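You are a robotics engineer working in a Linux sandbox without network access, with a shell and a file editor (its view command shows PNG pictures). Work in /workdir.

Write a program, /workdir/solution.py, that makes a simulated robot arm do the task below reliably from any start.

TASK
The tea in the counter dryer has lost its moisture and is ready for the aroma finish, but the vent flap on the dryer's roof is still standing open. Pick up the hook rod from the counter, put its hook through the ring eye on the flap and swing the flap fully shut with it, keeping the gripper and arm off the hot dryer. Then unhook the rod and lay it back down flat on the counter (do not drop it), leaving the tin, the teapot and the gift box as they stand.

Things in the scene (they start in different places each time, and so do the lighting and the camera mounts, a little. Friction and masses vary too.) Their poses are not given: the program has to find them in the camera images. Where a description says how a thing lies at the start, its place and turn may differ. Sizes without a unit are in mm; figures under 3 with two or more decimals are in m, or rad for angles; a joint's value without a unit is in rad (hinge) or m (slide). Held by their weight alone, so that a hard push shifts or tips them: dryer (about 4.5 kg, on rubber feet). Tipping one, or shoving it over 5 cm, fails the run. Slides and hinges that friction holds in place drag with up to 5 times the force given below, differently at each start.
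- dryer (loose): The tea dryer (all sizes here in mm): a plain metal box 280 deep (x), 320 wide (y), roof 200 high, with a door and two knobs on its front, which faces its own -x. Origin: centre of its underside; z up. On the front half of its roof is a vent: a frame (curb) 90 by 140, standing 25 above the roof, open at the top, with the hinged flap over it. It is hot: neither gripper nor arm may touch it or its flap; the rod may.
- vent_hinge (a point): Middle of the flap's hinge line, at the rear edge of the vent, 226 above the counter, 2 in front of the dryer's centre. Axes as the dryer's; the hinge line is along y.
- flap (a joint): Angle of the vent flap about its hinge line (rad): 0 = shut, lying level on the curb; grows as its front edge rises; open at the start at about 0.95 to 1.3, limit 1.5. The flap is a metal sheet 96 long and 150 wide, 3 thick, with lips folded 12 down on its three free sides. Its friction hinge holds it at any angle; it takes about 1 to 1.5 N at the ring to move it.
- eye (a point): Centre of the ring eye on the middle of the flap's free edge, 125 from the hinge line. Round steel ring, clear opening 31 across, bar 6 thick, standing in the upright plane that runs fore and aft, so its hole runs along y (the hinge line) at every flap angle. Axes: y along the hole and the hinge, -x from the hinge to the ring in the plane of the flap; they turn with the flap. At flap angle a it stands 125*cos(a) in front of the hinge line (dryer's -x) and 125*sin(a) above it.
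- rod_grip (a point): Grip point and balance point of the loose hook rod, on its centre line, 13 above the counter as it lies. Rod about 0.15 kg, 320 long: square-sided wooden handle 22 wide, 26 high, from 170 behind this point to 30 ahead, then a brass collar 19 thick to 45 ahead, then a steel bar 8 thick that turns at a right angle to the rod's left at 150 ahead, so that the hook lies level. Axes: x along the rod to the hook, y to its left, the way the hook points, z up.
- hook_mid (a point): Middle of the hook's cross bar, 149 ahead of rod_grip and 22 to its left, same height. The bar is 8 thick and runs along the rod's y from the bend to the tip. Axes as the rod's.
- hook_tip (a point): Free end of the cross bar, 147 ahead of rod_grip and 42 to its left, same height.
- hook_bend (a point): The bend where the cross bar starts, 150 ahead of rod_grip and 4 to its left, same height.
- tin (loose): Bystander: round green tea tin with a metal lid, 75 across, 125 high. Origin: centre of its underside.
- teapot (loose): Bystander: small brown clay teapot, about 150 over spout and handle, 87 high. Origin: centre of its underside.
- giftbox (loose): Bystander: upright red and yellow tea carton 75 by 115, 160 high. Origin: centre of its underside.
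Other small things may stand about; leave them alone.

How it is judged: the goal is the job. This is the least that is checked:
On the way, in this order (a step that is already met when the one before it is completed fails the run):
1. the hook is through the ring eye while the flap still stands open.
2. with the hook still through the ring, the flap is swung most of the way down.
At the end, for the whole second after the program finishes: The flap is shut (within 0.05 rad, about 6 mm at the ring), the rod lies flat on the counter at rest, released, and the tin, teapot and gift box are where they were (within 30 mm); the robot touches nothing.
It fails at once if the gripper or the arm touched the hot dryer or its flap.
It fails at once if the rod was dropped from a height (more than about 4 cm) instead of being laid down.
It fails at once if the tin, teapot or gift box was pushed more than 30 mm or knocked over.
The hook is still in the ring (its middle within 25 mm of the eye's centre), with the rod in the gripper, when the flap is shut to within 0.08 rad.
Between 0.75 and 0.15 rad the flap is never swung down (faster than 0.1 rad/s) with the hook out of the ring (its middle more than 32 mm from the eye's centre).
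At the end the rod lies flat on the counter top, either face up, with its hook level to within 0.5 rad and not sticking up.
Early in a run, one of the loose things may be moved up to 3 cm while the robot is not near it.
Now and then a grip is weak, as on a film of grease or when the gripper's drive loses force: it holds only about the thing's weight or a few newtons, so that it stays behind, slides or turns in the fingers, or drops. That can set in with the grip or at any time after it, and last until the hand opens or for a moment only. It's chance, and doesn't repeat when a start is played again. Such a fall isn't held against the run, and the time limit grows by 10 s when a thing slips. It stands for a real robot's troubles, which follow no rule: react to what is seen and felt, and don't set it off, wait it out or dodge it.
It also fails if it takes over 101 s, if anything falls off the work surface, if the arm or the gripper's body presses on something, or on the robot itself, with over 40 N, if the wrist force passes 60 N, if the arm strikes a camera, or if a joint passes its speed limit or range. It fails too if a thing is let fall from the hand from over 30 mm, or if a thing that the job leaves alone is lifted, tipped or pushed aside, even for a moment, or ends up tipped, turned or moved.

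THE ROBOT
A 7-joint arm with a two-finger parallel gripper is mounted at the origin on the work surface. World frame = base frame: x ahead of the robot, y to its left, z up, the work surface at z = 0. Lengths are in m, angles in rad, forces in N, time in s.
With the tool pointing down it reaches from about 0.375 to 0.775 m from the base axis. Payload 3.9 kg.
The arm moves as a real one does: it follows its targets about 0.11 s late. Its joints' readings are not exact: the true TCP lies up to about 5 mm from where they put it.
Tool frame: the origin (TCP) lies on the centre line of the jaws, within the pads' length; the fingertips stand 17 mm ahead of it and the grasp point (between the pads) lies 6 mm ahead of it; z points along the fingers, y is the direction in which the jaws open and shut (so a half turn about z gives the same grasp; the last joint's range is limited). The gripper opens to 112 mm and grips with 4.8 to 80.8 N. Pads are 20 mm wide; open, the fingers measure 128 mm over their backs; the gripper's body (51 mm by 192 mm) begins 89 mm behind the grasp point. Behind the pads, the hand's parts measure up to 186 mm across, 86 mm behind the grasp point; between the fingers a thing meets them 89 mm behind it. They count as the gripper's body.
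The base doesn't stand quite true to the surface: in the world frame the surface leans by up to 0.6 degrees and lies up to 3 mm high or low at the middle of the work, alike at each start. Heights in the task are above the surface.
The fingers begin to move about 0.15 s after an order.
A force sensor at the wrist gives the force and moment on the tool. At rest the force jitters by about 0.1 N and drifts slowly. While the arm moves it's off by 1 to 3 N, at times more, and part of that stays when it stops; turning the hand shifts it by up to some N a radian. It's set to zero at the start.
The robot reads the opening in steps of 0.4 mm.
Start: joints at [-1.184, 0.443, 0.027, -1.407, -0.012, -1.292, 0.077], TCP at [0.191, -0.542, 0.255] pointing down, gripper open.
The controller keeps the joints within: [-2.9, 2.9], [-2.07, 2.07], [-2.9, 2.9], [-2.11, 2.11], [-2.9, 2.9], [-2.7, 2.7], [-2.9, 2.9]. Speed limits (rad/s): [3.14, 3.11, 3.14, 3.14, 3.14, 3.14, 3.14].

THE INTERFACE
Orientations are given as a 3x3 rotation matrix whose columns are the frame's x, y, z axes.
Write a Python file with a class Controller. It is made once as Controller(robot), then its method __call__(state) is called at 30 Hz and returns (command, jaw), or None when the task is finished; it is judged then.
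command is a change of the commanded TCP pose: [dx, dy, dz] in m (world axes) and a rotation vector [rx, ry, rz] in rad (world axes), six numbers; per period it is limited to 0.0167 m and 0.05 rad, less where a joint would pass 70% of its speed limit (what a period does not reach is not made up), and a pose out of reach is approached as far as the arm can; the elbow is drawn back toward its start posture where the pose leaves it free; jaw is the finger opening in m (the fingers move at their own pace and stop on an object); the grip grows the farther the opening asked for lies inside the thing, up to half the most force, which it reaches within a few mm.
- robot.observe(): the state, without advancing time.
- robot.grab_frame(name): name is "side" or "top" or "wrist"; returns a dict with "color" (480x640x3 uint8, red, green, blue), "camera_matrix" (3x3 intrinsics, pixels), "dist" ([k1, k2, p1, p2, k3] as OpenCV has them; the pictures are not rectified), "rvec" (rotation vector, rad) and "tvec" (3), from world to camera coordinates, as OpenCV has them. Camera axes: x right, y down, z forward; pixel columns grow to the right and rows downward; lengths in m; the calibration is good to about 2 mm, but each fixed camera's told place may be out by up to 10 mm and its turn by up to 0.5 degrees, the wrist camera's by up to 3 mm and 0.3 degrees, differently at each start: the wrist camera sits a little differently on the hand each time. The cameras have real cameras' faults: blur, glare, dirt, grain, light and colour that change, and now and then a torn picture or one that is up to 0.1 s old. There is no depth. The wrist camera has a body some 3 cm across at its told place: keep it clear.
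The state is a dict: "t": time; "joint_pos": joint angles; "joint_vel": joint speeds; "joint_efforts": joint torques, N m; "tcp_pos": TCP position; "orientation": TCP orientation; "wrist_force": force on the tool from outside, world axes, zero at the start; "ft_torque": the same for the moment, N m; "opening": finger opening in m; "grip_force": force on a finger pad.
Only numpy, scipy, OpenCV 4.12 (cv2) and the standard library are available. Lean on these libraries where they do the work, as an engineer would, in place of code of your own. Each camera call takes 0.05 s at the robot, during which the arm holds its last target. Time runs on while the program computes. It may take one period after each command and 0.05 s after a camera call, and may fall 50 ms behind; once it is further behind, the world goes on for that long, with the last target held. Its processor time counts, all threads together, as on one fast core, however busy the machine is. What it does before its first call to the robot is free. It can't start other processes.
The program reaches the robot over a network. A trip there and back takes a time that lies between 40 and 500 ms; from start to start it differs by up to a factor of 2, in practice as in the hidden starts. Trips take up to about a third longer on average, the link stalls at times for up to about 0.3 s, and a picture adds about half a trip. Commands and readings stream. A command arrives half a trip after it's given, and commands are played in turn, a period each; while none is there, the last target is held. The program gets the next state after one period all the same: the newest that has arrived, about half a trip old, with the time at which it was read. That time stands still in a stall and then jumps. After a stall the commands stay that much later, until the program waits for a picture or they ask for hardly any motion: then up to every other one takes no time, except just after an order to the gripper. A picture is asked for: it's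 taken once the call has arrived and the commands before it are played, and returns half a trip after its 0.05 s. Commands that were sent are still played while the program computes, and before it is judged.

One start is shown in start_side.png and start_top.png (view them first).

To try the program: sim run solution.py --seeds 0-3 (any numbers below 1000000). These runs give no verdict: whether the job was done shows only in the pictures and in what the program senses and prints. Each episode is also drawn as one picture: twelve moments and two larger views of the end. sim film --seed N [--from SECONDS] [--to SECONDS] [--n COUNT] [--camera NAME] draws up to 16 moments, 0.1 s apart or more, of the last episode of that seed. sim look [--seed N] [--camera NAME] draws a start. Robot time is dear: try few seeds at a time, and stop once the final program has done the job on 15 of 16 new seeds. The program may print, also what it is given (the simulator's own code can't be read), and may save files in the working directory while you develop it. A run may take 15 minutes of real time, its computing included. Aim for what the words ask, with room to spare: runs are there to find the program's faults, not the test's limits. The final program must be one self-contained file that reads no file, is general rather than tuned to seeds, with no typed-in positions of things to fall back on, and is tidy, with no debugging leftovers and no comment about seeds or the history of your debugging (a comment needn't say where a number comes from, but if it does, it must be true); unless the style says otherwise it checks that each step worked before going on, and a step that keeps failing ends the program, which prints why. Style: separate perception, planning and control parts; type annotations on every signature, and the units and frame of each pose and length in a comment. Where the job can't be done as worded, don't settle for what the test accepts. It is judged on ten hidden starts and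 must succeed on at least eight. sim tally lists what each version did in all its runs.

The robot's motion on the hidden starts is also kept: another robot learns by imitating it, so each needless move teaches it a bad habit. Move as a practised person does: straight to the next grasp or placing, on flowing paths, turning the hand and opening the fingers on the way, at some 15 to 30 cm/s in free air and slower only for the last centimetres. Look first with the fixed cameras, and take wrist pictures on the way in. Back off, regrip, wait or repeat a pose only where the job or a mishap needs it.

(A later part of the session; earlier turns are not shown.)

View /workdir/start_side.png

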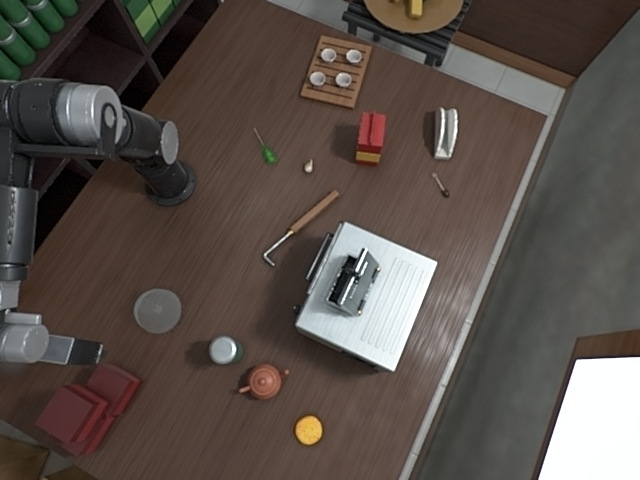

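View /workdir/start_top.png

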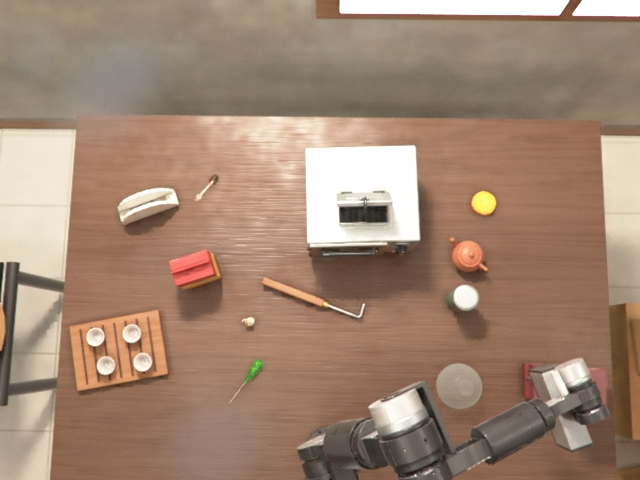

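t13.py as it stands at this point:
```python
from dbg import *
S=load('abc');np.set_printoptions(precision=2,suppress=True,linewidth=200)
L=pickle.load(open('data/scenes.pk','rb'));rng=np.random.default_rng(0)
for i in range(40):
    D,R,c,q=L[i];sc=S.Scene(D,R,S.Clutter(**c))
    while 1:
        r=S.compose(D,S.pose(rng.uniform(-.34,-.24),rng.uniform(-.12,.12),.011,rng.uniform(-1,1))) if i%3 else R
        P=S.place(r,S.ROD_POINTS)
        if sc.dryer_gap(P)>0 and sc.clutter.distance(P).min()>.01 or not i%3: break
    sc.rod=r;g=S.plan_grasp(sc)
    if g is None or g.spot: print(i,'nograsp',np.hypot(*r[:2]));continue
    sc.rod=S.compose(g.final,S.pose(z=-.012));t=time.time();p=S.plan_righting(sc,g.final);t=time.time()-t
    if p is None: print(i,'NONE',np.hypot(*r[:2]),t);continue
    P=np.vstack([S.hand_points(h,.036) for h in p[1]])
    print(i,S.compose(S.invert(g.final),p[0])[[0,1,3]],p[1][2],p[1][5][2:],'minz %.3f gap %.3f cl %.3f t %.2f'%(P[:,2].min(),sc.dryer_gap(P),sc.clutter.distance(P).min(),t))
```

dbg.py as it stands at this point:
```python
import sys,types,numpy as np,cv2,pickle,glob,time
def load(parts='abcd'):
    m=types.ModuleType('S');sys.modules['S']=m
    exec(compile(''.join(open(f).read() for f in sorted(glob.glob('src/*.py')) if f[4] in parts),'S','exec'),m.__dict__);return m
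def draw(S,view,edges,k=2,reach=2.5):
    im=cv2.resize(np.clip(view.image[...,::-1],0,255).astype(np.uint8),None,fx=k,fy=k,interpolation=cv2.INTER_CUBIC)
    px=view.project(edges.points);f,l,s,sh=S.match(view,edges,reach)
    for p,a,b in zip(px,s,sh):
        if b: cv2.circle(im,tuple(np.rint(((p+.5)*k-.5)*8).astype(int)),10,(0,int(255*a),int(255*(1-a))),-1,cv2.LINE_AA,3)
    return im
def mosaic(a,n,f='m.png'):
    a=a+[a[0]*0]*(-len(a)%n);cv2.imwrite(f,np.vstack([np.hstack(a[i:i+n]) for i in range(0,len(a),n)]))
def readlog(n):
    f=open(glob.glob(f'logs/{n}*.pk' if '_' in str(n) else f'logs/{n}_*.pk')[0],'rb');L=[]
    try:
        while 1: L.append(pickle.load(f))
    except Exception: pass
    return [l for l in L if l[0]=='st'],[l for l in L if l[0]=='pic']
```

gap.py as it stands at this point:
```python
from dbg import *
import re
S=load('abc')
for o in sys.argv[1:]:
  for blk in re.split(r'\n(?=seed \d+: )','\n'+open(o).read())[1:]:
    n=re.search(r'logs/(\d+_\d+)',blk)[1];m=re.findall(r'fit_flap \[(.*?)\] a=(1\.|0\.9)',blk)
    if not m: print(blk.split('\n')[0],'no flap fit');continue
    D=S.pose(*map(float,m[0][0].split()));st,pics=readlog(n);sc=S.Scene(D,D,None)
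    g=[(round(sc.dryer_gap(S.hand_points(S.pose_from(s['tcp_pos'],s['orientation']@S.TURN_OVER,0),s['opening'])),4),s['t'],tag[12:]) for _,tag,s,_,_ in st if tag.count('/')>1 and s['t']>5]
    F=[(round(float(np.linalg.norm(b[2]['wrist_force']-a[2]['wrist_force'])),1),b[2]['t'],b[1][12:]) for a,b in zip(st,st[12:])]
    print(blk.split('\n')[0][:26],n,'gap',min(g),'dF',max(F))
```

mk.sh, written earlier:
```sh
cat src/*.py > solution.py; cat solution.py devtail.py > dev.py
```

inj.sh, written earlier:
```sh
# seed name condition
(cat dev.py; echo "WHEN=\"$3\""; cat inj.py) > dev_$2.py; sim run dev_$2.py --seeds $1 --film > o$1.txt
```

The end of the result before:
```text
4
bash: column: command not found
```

```bash
cd /workdir && python3 t13.py | sed 's/\[.*\]//' | paste - - ; sh mk.sh
sh inj.sh 101 a "'swing' in tag and z<0.285" & sh inj.sh 102 b "'swing' in tag and z<0.2" & sh inj.sh 104 d "'shut_flap/follow' in tag and z>0.33" & wait; cat o101.txt o102.txt o104.txt | grep -vE 'find_dryer|fit_dryer'
```

```text
0 nograsp 0.5415646824026071	1  minz 0.014 gap 0.028 cl 0.021 t 0.33
2  minz 0.014 gap 0.033 cl 0.056 t 0.46	3  minz 0.025 gap 0.010 cl 0.034 t 0.57
4 NONE 0.4124648678042322 0.6369998455047607	5  minz 0.023 gap 0.029 cl 0.039 t 0.36
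6  minz 0.015 gap 0.039 cl 0.012 t 0.16	7  minz 0.014 gap 0.023 cl 0.039 t 0.36
8  minz 0.014 gap 0.031 cl 0.020 t 0.45	9 nograsp 0.5630680102012328
10  minz 0.014 gap 0.016 cl 0.048 t 0.28	11  minz 0.013 gap 0.017 cl 0.031 t 0.29
12  minz 0.025 gap 0.018 cl 0.013 t 0.39	13  minz 0.023 gap 0.026 cl 0.023 t 0.22
14  minz 0.013 gap 0.028 cl 0.025 t 0.45	15  minz 0.025 gap 0.010 cl 0.000 t 2.12
16 NONE 0.43110056035278577 0.0746150016784668	17  minz 0.014 gap 0.031 cl 0.014 t 0.40
18  minz 0.016 gap 0.016 cl 0.024 t 0.17	19  minz 0.023 gap 0.026 cl 0.032 t 0.28
20  minz 0.014 gap 0.016 cl 0.052 t 0.23	21 nograsp 0.5891208169597061
22  minz 0.013 gap 0.040 cl 0.013 t 1.07	23  minz 0.023 gap 0.022 cl 0.043 t 0.19
24 nograsp 0.5364781189494062	25  minz 0.014 gap 0.024 cl 0.041 t 0.46
26  minz 0.013 gap 0.017 cl 0.016 t 0.16	27  minz 0.016 gap 0.031 cl 0.024 t 0.20
28 nograsp 0.47007994623948507	29  minz 0.014 gap 0.009 cl 0.012 t 0.52
30  minz 0.015 gap 0.040 cl 0.000 t 0.44	31  minz 0.013 gap 0.038 cl 0.025 t 0.19
32  minz 0.014 gap 0.012 cl 0.058 t 1.12	33 NONE 0.44748408051222033 1.3447933197021484
34  minz 0.014 gap 0.040 cl 0.029 t 1.25	35 NONE 0.47415560598865936 0.8238530158996582
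36  minz 0.025 gap 0.012 cl 0.030 t 0.70	37  minz 0.013 gap 0.016 cl 0.024 t 0.47
38  minz 0.023 gap 0.012 cl 0.039 t 0.50	39 nograsp 0.5404759010135611
seed 101: ran (41.61 s, 1.77 s of it while the program computed)
  peaks (forces smoothed over 0.04 s; joint_speed as a share of its limit): {'wrist_N': 8.38, 'joint_speed': 0.5}
  printed:
    logs/17_5771.pk
      find_rod 0.97
      fit_lying_rod [0.4485 0.2355 0.013  0.599 ] 0.94
      plan_grasp gap 0.040 spot 0.0 tight False w 0.088 entry [ 0. -0.] final [0. 0.]
      dryer shift False [0. 0.] 5.6417
      camera_error [ 0.0015 -0.0003 -0.0004]
      find_rod 0.99
      fit_lying_rod [0.4239 0.2254 0.0132 0.5947] 0.97
      plan_grasp gap 0.040 spot 0.0 tight False w 0.088 entry [ 0. -0.] final [ 0. -0.]
      rod_shift 0.0008 25
      rod_shift 0.0000 23
      fit_flap [ 0.7396 -0.0095 -0.0004  0.0475] a=0.969 0.53
    INJECT 15.2 _verify/run/attempt/shut_flap/_/swing/follow 0.2828810436403679
      fit_flap [ 0.7369 -0.0152 -0.0004  0.0586] a=0.762 0.82
      swing False drag 3.9 delay 0.46 t 17.2
    Setback at 18.1 s: the flap was not felt to reach its stop.
      plan_lay_down held [ 0.0008  0.     -0.0105  0.      0.      0.    ] lean -0.00
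    The rod slipped out of the hand at 18.1 s.
      find_rod 0.93
      fit_lying_rod [ 0.4577 -0.0959  0.013  -2.1041] 0.84
      plan_grasp gap 0.024 spot 0.0 tight False w 0.088 entry [ 0. -0.] final [0. 0.]
      find_rod 1.00
      fit_lying_rod [ 0.4613 -0.0868  0.0145 -2.0919] 0.96
      plan_grasp gap 0.021 spot 0.0 tight False w 0.088 entry [ 0. -0.] final [0. 0.]
      rod_shift 0.0013 19
      rod_shift 0.0000 23
      fit_flap [ 0.7394 -0.0095  0.001   0.0484] a=0.717 0.57
      swing True drag 4.8 delay 0.47 t 34.1
      fit_flap [ 0.7373 -0.0158  0.0009  0.0586] a=0.031 0.70
      plan_lay_down held [ 0.0013  0.     -0.0099  0.     -0.2232  0.    ] lean 0.22
    Done: the flap is shut and the rod lies on the counter.
seed 101 drawn, picture: /workdir/pics/film_24_101.png
1 run
seed 102: ran (62.53 s, 2.41 s of it while the program computed)
  peaks (forces smoothed over 0.04 s; joint_speed as a share of its limit): {'wrist_N': 6.77, 'joint_speed': 0.7}
  printed:
    logs/15_5768.pk
      find_rod 0.96
      fit_lying_rod [0.5022 0.151  0.013  1.6105] 0.94
      plan_grasp gap 0.029 spot 0.0 tight False w 0.088 entry [-0. -0.] final [0. 0.]
      dryer shift False [0. 0.] 5.85
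      camera_error [-0.0012 -0.0006  0.0005]
      find_rod 0.98
      fit_lying_rod [0.4729 0.1374 0.0087 1.5975] 0.92
      plan_grasp gap 0.026 spot 0.0 tight False w 0.088 entry [ 0. -0.] final [0. 0.]
      rod_shift -0.0002 17
      rod_shift 0.0003 5
      fit_flap [ 0.7132 -0.0872 -0.0039 -0.1273] a=1.004 0.53
    INJECT 17.0083 _verify/run/attempt/shut_flap/_/swing/follow 0.19991764244139476
      fit_flap [ 0.7104 -0.0988 -0.0039 -0.1208] a=0.272 0.64
      swing False drag 3.3 delay 0.63 t 19.0
    Setback at 20.0 s: the flap was not felt to reach its stop.
      plan_lay_down held [-0.0002  0.     -0.0105  0.      0.      0.    ] lean -0.00
    The rod slipped out of the hand at 20.0 s.
      find_rod 0.37
      find_rod 0.40
      find_rod 0.37
      find_rod 0.44
    Setback at 33.2 s: the rod leant on the dryer and must be laid down for a proper grip.
      plan_lay_down held [-0.      0.     -0.004   0.     -0.3053 -0.0005] lean 0.30
      plan_grasp gap 0.027 spot 0.0 tight False w 0.088 entry [0.     0.0016] final [ 0. -0.]
      find_rod 0.99
      fit_lying_rod [0.4693 0.1247 0.01   1.5407] 0.94
      plan_grasp gap 0.016 spot 0.0 tight True w 0.080 entry [ 0. -0.] final [0.   0.03]
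      find_rod 0.56
      close look [-0.0012 -0.0002 -0.0004]
      rod_shift 0.0020 19
      rod_shift 0.0000 8
      fit_flap [ 0.7145 -0.0864 -0.0031 -0.1283] a=0.165 0.73
      swing True drag 3.3 delay 0.63 t 54.6
      fit_flap [ 0.711  -0.0993 -0.0032 -0.1207] a=0.134 0.60
      plan_lay_down held [ 0.002   0.     -0.0104  0.     -0.2879  0.    ] lean 0.29
    Done: the flap is shut and the rod lies on the counter.
seed 102 drawn, picture: /workdir/pics/film_23_102.png
1 run
seed 104: ran (76.59 s, 3.47 s of it while the program computed)
  peaks (forces smoothed over 0.04 s; joint_speed as a share of its limit): {'wrist_N': 20.14, 'joint_speed': 0.58}
  printed:
    logs/16_5769.pk
      find_rod 0.94
      fit_lying_rod [0.4349 0.1413 0.013  0.4262] 0.94
      plan_grasp gap 0.024 spot 0.0 tight False w 0.088 entry [ 0. -0.] final [ 0. -0.]
      dryer shift True [-0.0072 -0.0196] 5.1417
      camera_error [ 0.0015 -0.0013 -0.0001]
      find_rod 0.99
      fit_lying_rod [0.4505 0.1392 0.0128 0.4198] 0.96
      plan_grasp gap 0.023 spot 0.0 tight False w 0.088 entry [-0. -0.] final [0. 0.]
      rod_shift -0.0005 31
    INJECT 10.4083 _verify/run/attempt/shut_flap/follow 0.334952764167098
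    Setback at 11.1 s: the grip gave way while carrying.
      plan_lay_down held [-0.0005  0.     -0.0105  0.      0.      0.    ] lean -0.00
    The rod slipped out of the hand at 11.7 s.
      find_rod 0.37
      find_rod 0.49
      find_rod 0.59
      find_rod 0.80
      fit_lying_rod [0.4383 0.144  0.013  0.3867] 0.84
      plan_grasp gap 0.035 spot 0.0 tight False w 0.088 entry [ 0. -0.] final [0. 0.]
      find_rod 0.88
      fit_lying_rod [0.4376 0.1444 0.0136 0.371 ] 0.67
      plan_grasp gap 0.035 spot 0.0 tight False w 0.088 entry [-0. -0.] final [0. 0.]
      rod_shift -0.0005 28
    Setback at 35.4 s: the rod lay on its side and had to be rolled over.
      plan_grasp gap 0.026 spot 0.12 tight False w 0.088 entry [-0.      0.0024] final [0.12 0.  ]
      find_rod 0.83
      fit_lying_rod [0.3668 0.1525 0.0113 0.0802] 0.63
      plan_grasp gap 0.040 spot 0.0 tight False w 0.088 entry [ 0. -0.] final [-0.  0.]
      rod_shift 0.0005 28
    Setback at 51.8 s: the rod lay on its side and had to be rolled over.
      plan_grasp gap 0.040 spot 0.0 tight False w 0.112 entry [0.     0.0009] final [ 0.   -0.01]
      find_rod 0.99
      fit_lying_rod [0.3657 0.0588 0.0122 0.9173] 0.94
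      plan_grasp gap 0.040 spot 0.0 tight True w 0.080 entry [ 0. -0.] final [ 0.   -0.02]
      find_rod 0.66
      close look [-0.0011 -0.0001 -0.0003]
      rod_shift -0.0007 30
      rod_shift 0.0000 22
      fit_flap [ 0.7398  0.0602 -0.0013 -0.2322] a=1.043 0.45
      swing True drag 5.1 delay 0.61 t 69.4
      fit_flap [ 0.7241  0.0632 -0.0012 -0.2271] a=0.003 0.32
      plan_lay_down held [-0.0007  0.     -0.0101  0.     -0.1792  0.    ] lean 0.18
    Done: the flap is shut and the rod lies on the counter.
seed 104 drawn, picture: /workdir/pics/film_22_104.png
1 run
```

```bash
cd /workdir && sim film --seed 104 --from 27 --to 36 --n 16 --camera side; sim film --seed 104 --from 30.5 --to 35 --n 16 --camera wrist;  python3 -c "
from dbg import *
S=load('abc');np.set_printoptions(precision=3,suppress=True,linewidth=200)
st,p=readlog('16_5769')
for i,(_,tag,s,tg,j) in enumerate(st):
    if 'roll_rod' in tag and i%8==0: print('%.1f'%s['t'],tag[-22:],S.pose_from(s['tcp_pos'],s['orientation']@S.TURN_OVER,tg[3]),tg,s['wrist_force'].round(1),round(s['opening'],3),s['joint_pos'].round(1))
"; python3 gap.py o101.txt o102.txt o104.txt
```

```text
picture: /workdir/pics/part_13_104.png
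picture: /workdir/pics/part_14_104.png
26.8 p/roll_rod_flat/follow [ 0.438  0.144  0.024  0.371 -0.001 -0.   ] [0.424 0.146 0.024 0.317 0.    0.   ] [-0.6  1.4 -1.9] 0.026 [ 0.4  0.5  0.  -2.  -0.  -0.6  0.1]
27.1 p/roll_rod_flat/follow [ 0.437  0.144  0.024  0.366 -0.001  0.   ] [0.4   0.148 0.024 0.219 0.    0.   ] [-0.8  1.5 -1.7] 0.026 [ 0.4  0.5  0.  -2.  -0.  -0.6  0.1]
27.3 p/roll_rod_flat/follow [ 0.426  0.146  0.024  0.311 -0.002 -0.002] [0.376 0.15  0.024 0.122 0.    0.   ] [ 1.8  1.4 15.8] 0.026 [ 0.4  0.5 -0.  -2.   0.  -0.6  0.1]
27.6 l_rod_flat/let_go/wait [ 0.404  0.148  0.024  0.219 -0.004 -0.001] [0.367 0.151 0.024 0.085 0.    0.   ] [ 3.6  1.4 19. ] 0.026 [ 0.5  0.5 -0.1 -2.1  0.1 -0.6  0.2]
27.9 l_rod_flat/let_go/wait [0.38  0.15  0.025 0.13  0.    0.001] [0.367 0.151 0.024 0.085 0.    0.   ] [-1.1  0.1 -2.3] 0.026 [ 0.6  0.5 -0.2 -2.1  0.2 -0.6  0.2]
28.2 p/roll_rod_flat/follow [ 0.368  0.152  0.025  0.086 -0.003  0.001] [0.367 0.151 0.027 0.085 0.    0.   ] [-0.8  1.5 -0.1] 0.035 [ 0.7  0.5 -0.3 -2.1  0.2 -0.5  0.2]
28.4 p/roll_rod_flat/follow [ 0.367  0.151  0.025  0.086 -0.002  0.   ] [0.367 0.151 0.07  0.085 0.    0.   ] [-0.7  1.5  0. ] 0.046 [ 0.7  0.5 -0.3 -2.1  0.2 -0.5  0.2]
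28.6 p/roll_rod_flat/follow [ 0.367  0.151  0.024  0.086 -0.001  0.   ] [0.367 0.151 0.143 0.085 0.    0.   ] [-0.4  2.1 -0.1] 0.046 [ 0.7  0.5 -0.3 -2.1  0.2 -0.5  0.2]
28.9 p/roll_rod_flat/follow [ 0.363  0.148  0.062  0.079  0.009 -0.004] [0.367 0.151 0.216 0.078 0.    0.   ] [-0.8  1.4 -1.1] 0.046 [ 0.7  0.4 -0.3 -2.1  0.2 -0.7  0.2]
29.2 p/roll_rod_flat/follow [ 0.364  0.149  0.136  0.081  0.007 -0.002] [ 0.388  0.152  0.242 -0.168  0.     0.   ] [-2.3  2.3 -0.1] 0.046 [ 0.8  0.3 -0.4 -2.   0.1 -0.9  0.3]
29.5 p/roll_rod_flat/follow [ 0.366  0.15   0.211  0.069  0.006 -0.   ] [ 0.415  0.153  0.233 -0.492  0.     0.   ] [-3.4  1.2  0.5] 0.046 [ 0.8  0.2 -0.4 -1.9  0.1 -1.1  0.3]
29.8 p/roll_rod_flat/follow [ 0.385  0.152  0.244 -0.139 -0.005  0.003] [ 0.442  0.154  0.223 -0.816  0.     0.   ] [ 0.7  0.4 -0. ] 0.045 [ 0.8  0.2 -0.4 -1.8  0.1 -1.1  0.5]
30.0 p/roll_rod_flat/follow [ 0.409  0.153  0.234 -0.46   0.002 -0.004] [ 0.466  0.155  0.196 -1.099 -0.046  0.   ] [0.6 0.3 0.2] 0.042 [ 0.8  0.3 -0.4 -1.8  0.1 -1.1  0.8]
30.3 p/roll_rod_flat/follow [ 0.439  0.155  0.224 -0.815  0.001 -0.005] [ 0.468  0.155  0.131 -1.126 -0.206  0.   ] [-0.3  2.5  0.2] 0.039 [ 0.7  0.4 -0.4 -1.7  0.2 -1.1  1.1]
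30.6 p/roll_rod_flat/follow [ 0.467  0.154  0.198 -1.098 -0.049  0.005] [ 0.47   0.153  0.084 -1.126 -0.299  0.   ] [1.1 1.3 2.6] 0.037 [ 0.8  0.4 -0.4 -1.7  0.2 -1.1  1.4]
30.8 p/roll_rod_flat/follow [ 0.469  0.155  0.139 -1.133 -0.189  0.003] [ 0.472  0.148  0.068 -1.126 -0.3    0.   ] [-0.   0.4  0.4] 0.036 [ 0.9  0.5 -0.5 -1.8  0.1 -0.9  1.6]
31.1 p/roll_rod_flat/follow [ 0.469  0.152  0.088 -1.13  -0.296 -0.   ] [ 0.474  0.145  0.055 -1.126 -0.3    0.   ] [-1.3 -0.6 -0.5] 0.036 [ 0.9  0.6 -0.5 -1.8 -0.  -0.8  1.7]
31.4 rip/roll_rod_flat/wait [ 0.472  0.149  0.07  -1.127 -0.3    0.003] [ 0.474  0.145  0.055 -1.126 -0.3    0.   ] [-0.8  0.5  0.1] 0.036 [ 0.9  0.7 -0.5 -1.8 -0.  -0.7  1.7]
31.6 p/roll_rod_flat/follow [ 0.473  0.144  0.056 -1.127 -0.301 -0.001] [ 0.474  0.145  0.055 -1.127 -0.297  0.002] [ 0.4 -0.4 -0.2] 0.036 [ 0.9  0.7 -0.4 -1.8 -0.  -0.7  1.7]
31.9 p/roll_rod_flat/follow [ 0.473  0.144  0.054 -1.125 -0.303 -0.004] [ 0.473  0.139  0.056 -1.136 -0.179  0.068] [0.2 0.7 0.1] 0.013 [ 0.9  0.7 -0.4 -1.8 -0.1 -0.7  1.7]
32.1 p/roll_rod_flat/follow [ 0.473  0.144  0.054 -1.125 -0.3   -0.002] [ 0.472  0.13   0.056 -1.148  0.012  0.176] [-0.1  0.3  0.4] 0.0 [ 0.9  0.7 -0.4 -1.9 -0.1 -0.7  1.7]
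32.4 p/roll_rod_flat/follow [ 0.473  0.139  0.055 -1.128 -0.191  0.06 ] [ 0.472  0.122  0.055 -1.134  0.204  0.284] [-0.1  0.7 -0.7] 0.0 [ 0.7  0.6 -0.3 -1.9 -0.  -0.6  1.6]
32.7 p/roll_rod_flat/follow [ 0.472  0.13   0.057 -1.141  0.012  0.175] [ 0.471  0.115  0.051 -1.1    0.388  0.4  ] [ 0.2  0.2 -0.3] 0.0 [ 0.4  0.5 -0.1 -2.   0.2 -0.5  1.3]
32.9 p/roll_rod_flat/follow [ 0.472  0.123  0.056 -1.13   0.179  0.272] [ 0.471  0.109  0.047 -1.045  0.557  0.521] [-0.1 -0.9 -0.1] 0.0 [ 0.1  0.4  0.1 -2.1  0.5 -0.5  0.9]
33.2 rip/roll_rod_flat/wait [ 0.474  0.112  0.056 -1.099  0.364  0.4  ] [ 0.471  0.108  0.046 -1.029  0.607  0.556] [-0.2 -0.5  1.4] 0.0 [-0.2  0.5  0.2 -2.1  0.8 -0.5  0.4]
33.4 rip/roll_rod_flat/wait [ 0.471  0.107  0.051 -1.06   0.5    0.488] [ 0.471  0.108  0.046 -1.029  0.607  0.556] [-0.5 -0.8 -0.2] 0.0 [-0.4  0.5  0.3 -2.1  1.  -0.6  0.2]
33.8 rip/roll_rod_flat/wait [ 0.47   0.107  0.048 -1.03   0.601  0.555] [ 0.471  0.108  0.046 -1.029  0.607  0.556] [ 0.2  0.9 -0.1] 0.001 [-0.5  0.6  0.3 -2.1  1.  -0.7  0.1]
34.0 p/roll_rod_flat/follow [ 0.471  0.106  0.047 -1.031  0.604  0.557] [ 0.469  0.101  0.053 -1.029  0.607  0.556] [-0.1  0.3  0.3] 0.028 [-0.5  0.6  0.3 -2.1  1.  -0.7  0.1]
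34.3 p/roll_rod_flat/follow [ 0.471  0.107  0.047 -1.03   0.606  0.556] [ 0.463  0.081  0.078 -1.029  0.585  0.536] [0.2 0.3 0. ] 0.036 [-0.5  0.6  0.3 -2.1  1.  -0.7  0.1]
34.6 p/roll_rod_flat/follow [ 0.467  0.104  0.051 -1.031  0.616  0.553] [ 0.463  0.08   0.117 -1.029  0.421  0.386] [-0.8  0.5 -1.4] 0.036 [-0.5  0.6  0.3 -2.1  1.  -0.8  0.1]
34.8 p/roll_rod_flat/follow [ 0.463  0.081  0.075 -1.038  0.592  0.533] [ 0.463  0.08   0.163 -1.029  0.222  0.203] [-1.8 -2.5 -0.2] 0.036 [-0.5  0.6  0.2 -2.1  1.  -0.8  0.1]
35.0 p/roll_rod_flat/follow [ 0.461  0.076  0.106 -1.042  0.466  0.415] [ 0.463  0.08   0.202 -1.029  0.05   0.046] [-0.8  1.3  0.7] 0.036 [-0.3  0.4  0.2 -2.   0.8 -0.8  0.4]
41.8 p/roll_rod_flat/follow [ 0.367  0.152  0.022  0.08  -0.001 -0.001] [0.367 0.15  0.021 0.106 0.    0.   ] [-0.5  0.7  1.3] 0.026 [ 0.7  0.5 -0.3 -2.1  0.2 -0.5  0.2]
42.1 p/roll_rod_flat/follow [ 0.367  0.152  0.022  0.08  -0.001 -0.001] [0.368 0.135 0.021 0.238 0.    0.   ] [-0.6  0.8  1.2] 0.026 [ 0.7  0.5 -0.3 -2.1  0.2 -0.5  0.2]
42.4 p/roll_rod_flat/follow [ 0.368  0.148  0.023  0.128 -0.003  0.001] [0.369 0.12  0.021 0.371 0.    0.   ] [-0.5  0.8 -2. ] 0.026 [ 0.7  0.5 -0.3 -2.1  0.3 -0.5  0.1]
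42.7 p/roll_rod_flat/follow [ 0.369  0.138  0.024  0.248 -0.008  0.002] [0.371 0.105 0.021 0.505 0.    0.   ] [-1.1  1.1 -1. ] 0.026 [ 0.7  0.5 -0.3 -2.1  0.3 -0.5 -0.1]
42.9 p/roll_rod_flat/follow [ 0.371  0.125  0.024  0.37  -0.011  0.   ] [0.372 0.091 0.021 0.639 0.    0.   ] [ 0.7  1.7 -1.4] 0.026 [ 0.7  0.5 -0.3 -2.1  0.3 -0.5 -0.3]
43.2 p/roll_rod_flat/follow [ 0.374  0.108  0.024  0.52  -0.013 -0.003] [0.373 0.076 0.021 0.773 0.    0.   ] [-0.7  1.2 -0.6] 0.026 [ 0.7  0.5 -0.4 -2.1  0.4 -0.5 -0.5]
43.5 p/roll_rod_flat/follow [ 0.375  0.094  0.024  0.654 -0.012 -0.005] [0.374 0.061 0.021 0.907 0.    0.   ] [-1.8  1.7 -1.4] 0.026 [ 0.6  0.5 -0.4 -2.1  0.4 -0.5 -0.7]
43.7 l_rod_flat/let_go/wait [ 0.377  0.079  0.024  0.784 -0.011 -0.007] [0.375 0.053 0.021 0.98  0.    0.   ] [-2.8  2.5 -1.4] 0.026 [ 0.6  0.6 -0.4 -2.1  0.4 -0.5 -0.9]
44.0 l_rod_flat/let_go/wait [ 0.378  0.066  0.024  0.905 -0.01  -0.008] [0.375 0.053 0.021 0.98  0.    0.   ] [-2.   3.8 -0.6] 0.026 [ 0.6  0.6 -0.4 -2.1  0.4 -0.5 -1. ]
44.2 l_rod_flat/let_go/wait [ 0.378  0.056  0.024  0.984 -0.008 -0.007] [0.375 0.053 0.021 0.98  0.    0.   ] [-1.1  1.1 -1.9] 0.026 [ 0.6  0.6 -0.4 -2.1  0.4 -0.5 -1.1]
44.5 p/roll_rod_flat/follow [ 0.377  0.053  0.023  0.982 -0.004 -0.003] [0.375 0.053 0.04  0.98  0.    0.   ] [-1.5  1.9 -0.1] 0.046 [ 0.6  0.6 -0.4 -2.1  0.4 -0.6 -1.1]
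44.8 p/roll_rod_flat/follow [ 0.376  0.053  0.022  0.981 -0.003 -0.002] [0.375 0.053 0.105 0.98  0.    0.   ] [-1.7  1.8 -0.3] 0.046 [ 0.6  0.6 -0.4 -2.1  0.4 -0.6 -1.1]
45.0 p/roll_rod_flat/follow [0.368 0.049 0.031 0.97  0.011 0.01 ] [0.375 0.053 0.179 0.98  0.    0.   ] [-1.8  1.6 -0.2] 0.046 [ 0.6  0.5 -0.4 -2.1  0.4 -0.6 -1.1]
45.3 p/roll_rod_flat/follow [0.368 0.048 0.09  0.97  0.011 0.011] [0.381 0.06  0.242 1.077 0.    0.   ] [-2.3  2.8  1.3] 0.046 [ 0.7  0.4 -0.5 -2.1  0.3 -0.7 -1. ]
45.6 p/roll_rod_flat/follow [0.369 0.049 0.165 0.972 0.009 0.011] [0.4   0.083 0.24  1.39  0.    0.   ] [-2.2  2.9  2.2] 0.046 [ 0.8  0.3 -0.6 -2.   0.2 -0.9 -0.9]
45.9 p/roll_rod_flat/follow [0.376 0.055 0.237 1.069 0.005 0.008] [0.419 0.107 0.232 1.711 0.    0.   ] [-2.6  0.1  3.9] 0.046 [ 0.8  0.2 -0.6 -1.8  0.1 -1.1 -0.9]
46.1 p/roll_rod_flat/follow [ 0.393  0.079  0.239  1.378 -0.001  0.01 ] [0.439 0.13  0.224 2.031 0.    0.   ] [ 0.1 -0.3 -0. ] 0.044 [ 0.7  0.2 -0.5 -1.8  0.1 -1.1 -1.2]
46.4 p/roll_rod_flat/follow [ 0.409  0.1    0.232  1.658 -0.002  0.013] [ 0.458  0.154  0.216  2.352 -0.     0.   ] [-1.3  0.1  1.1] 0.042 [ 0.7  0.3 -0.4 -1.8  0.1 -1.1 -1.4]
46.6 p/roll_rod_flat/follow [ 0.431  0.125  0.224  2.009 -0.005  0.012] [ 0.47   0.168  0.171  2.55  -0.1    0.   ] [-1.5  0.8 -0.6] 0.04 [ 0.6  0.3 -0.3 -1.7  0.1 -1.1 -1.7]
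46.9 p/roll_rod_flat/follow [ 0.452  0.15   0.215  2.35  -0.01   0.01 ] [ 0.471  0.169  0.108  2.55  -0.259  0.   ] [-3.4 -0.6  0.3] 0.038 [ 0.6  0.3 -0.2 -1.7  0.1 -1.1 -2. ]
47.1 p/roll_rod_flat/follow [ 0.463  0.163  0.188  2.526 -0.068  0.01 ] [ 0.466  0.171  0.075  2.55  -0.3    0.   ] [-0.2  0.1  1.3] 0.036 [ 0.5  0.4 -0.1 -1.7  0.1 -1.1 -2.2]
47.5 p/roll_rod_flat/follow [ 0.466  0.163  0.111  2.544 -0.252  0.012] [ 0.462  0.174  0.06   2.55  -0.3    0.   ] [-1.9 -2.1 -0.6] 0.036 [ 0.3  0.6 -0.  -1.6  0.2 -1.1 -2.4]
47.7 rip/roll_rod_flat/wait [ 0.466  0.169  0.078  2.548 -0.299  0.004] [ 0.461  0.175  0.053  2.55  -0.3    0.   ] [-2.5  0.2  1.4] 0.036 [ 0.3  0.6 -0.  -1.6  0.3 -1.1 -2.4]
48.0 rip/roll_rod_flat/wait [ 0.463  0.173  0.063  2.551 -0.3   -0.   ] [ 0.461  0.175  0.053  2.55  -0.3    0.   ] [-3.  -0.2  1.3] 0.036 [ 0.3  0.6  0.  -1.7  0.3 -1.  -2.4]
48.3 p/roll_rod_flat/follow [ 0.46   0.175  0.053  2.551 -0.303 -0.001] [ 0.46   0.176  0.053  2.55  -0.272  0.   ] [-2.7 -0.3  0.5] 0.033 [ 0.3  0.6  0.  -1.7  0.3 -1.  -2.4]
48.5 p/roll_rod_flat/follow [ 0.46   0.176  0.053  2.549 -0.304 -0.001] [ 0.453  0.18   0.054  2.55  -0.079  0.   ] [-2.2  0.4  0.3] 0.01 [ 0.3  0.6  0.  -1.7  0.3 -1.  -2.4]
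48.8 p/roll_rod_flat/follow [ 0.459  0.174  0.05   2.544 -0.273  0.003] [0.446 0.185 0.054 2.55  0.141 0.   ] [-1.6 -1.  -0.2] 0.007 [ 0.3  0.6  0.  -1.7  0.2 -1.  -2.4]
49.1 p/roll_rod_flat/follow [ 0.453  0.178  0.051  2.544 -0.088  0.004] [0.439 0.19  0.052 2.55  0.362 0.   ] [-3.9 -0.7 -0.4] 0.007 [ 0.4  0.6 -0.1 -1.8  0.1 -0.8 -2.3]
49.3 p/roll_rod_flat/follow [0.446 0.184 0.053 2.544 0.126 0.001] [0.434 0.193 0.048 2.55  0.583 0.   ] [-2.  -1.4 -0.5] 0.007 [ 0.7  0.5 -0.2 -1.9 -0.  -0.6 -2. ]
49.6 p/roll_rod_flat/follow [ 0.44   0.19   0.053  2.541  0.33  -0.007] [0.43  0.196 0.044 2.55  0.743 0.   ] [-1.3 -0.3  0.1] 0.007 [ 1.   0.6 -0.4 -2.  -0.1 -0.4 -1.7]
49.8 rip/roll_rod_flat/wait [ 0.434  0.193  0.048  2.548  0.549 -0.002] [0.43  0.196 0.044 2.55  0.75  0.   ] [-2.1 -0.1 -1.7] 0.007 [ 1.4  0.8 -0.7 -2.1 -0.2 -0.3 -1.5]
50.1 rip/roll_rod_flat/wait [0.429 0.196 0.042 2.562 0.73  0.011] [0.43  0.196 0.044 2.55  0.75  0.   ] [-2.6  0.2 -2.1] 0.007 [ 1.6  1.  -0.8 -2.1 -0.1 -0.3 -1.4]
50.4 p/roll_rod_flat/follow [0.43  0.195 0.044 2.55  0.746 0.001] [0.429 0.196 0.045 2.55  0.75  0.   ] [-2.   0.1  0.2] 0.02 [ 1.6  1.1 -0.8 -2.1 -0.1 -0.3 -1.4]
50.7 p/roll_rod_flat/follow [ 0.43   0.196  0.045  2.549  0.747 -0.001] [0.415 0.206 0.063 2.55  0.75  0.   ] [-2.  -0.6 -0.2] 0.036 [ 1.6  1.1 -0.8 -2.1 -0.1 -0.3 -1.4]
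50.9 p/roll_rod_flat/follow [ 0.43   0.196  0.045  2.55   0.748 -0.002] [0.407 0.211 0.096 2.55  0.625 0.   ] [-1.2 -0.9  0.2] 0.036 [ 1.6  1.1 -0.8 -2.1 -0.1 -0.3 -1.4]
51.2 p/roll_rod_flat/follow [0.415 0.202 0.062 2.554 0.751 0.007] [0.407 0.211 0.145 2.55  0.363 0.   ] [-2.3 -1.4  0.4] 0.036 [ 1.7  1.  -0.9 -2.1 -0.1 -0.3 -1.4]
51.5 p/roll_rod_flat/follow [0.404 0.209 0.097 2.554 0.623 0.007] [0.407 0.211 0.191 2.55  0.111 0.   ] [-1.6  1.3  1. ] 0.036 [ 1.6  0.8 -0.8 -2.1 -0.1 -0.5 -1.5]
51.7 p/roll_rod_flat/follow [0.404 0.209 0.145 2.552 0.359 0.005] [0.407 0.211 0.211 2.55  0.003 0.   ] [-2.9 -1.8 -0.3] 0.036 [ 1.3  0.5 -0.7 -2.  -0.1 -0.7 -1.8]
seed 101: ran (41.61 s, 1. 17_5771 gap (0.0194, 23.1833, 'pick_up/close_on_rod/follow') dF (10.7, 25.4667, 'shut_flap/follow')
seed 102: ran (62.53 s, 2. 15_5768 gap (0.0265, 8.8667, 'pick_up/close_on_rod/wait') dF (8.4, 55.625, 'shut_flap/unhook/follow')
seed 104: ran (76.59 s, 3. 16_5769 gap (0.0052, 33.3417, 'pick_up/check_grip/roll_rod_flat/wait') dF (25.3, 27.8417, 'pick_up/check_grip/roll_rod_flat/let_go/wait')
```

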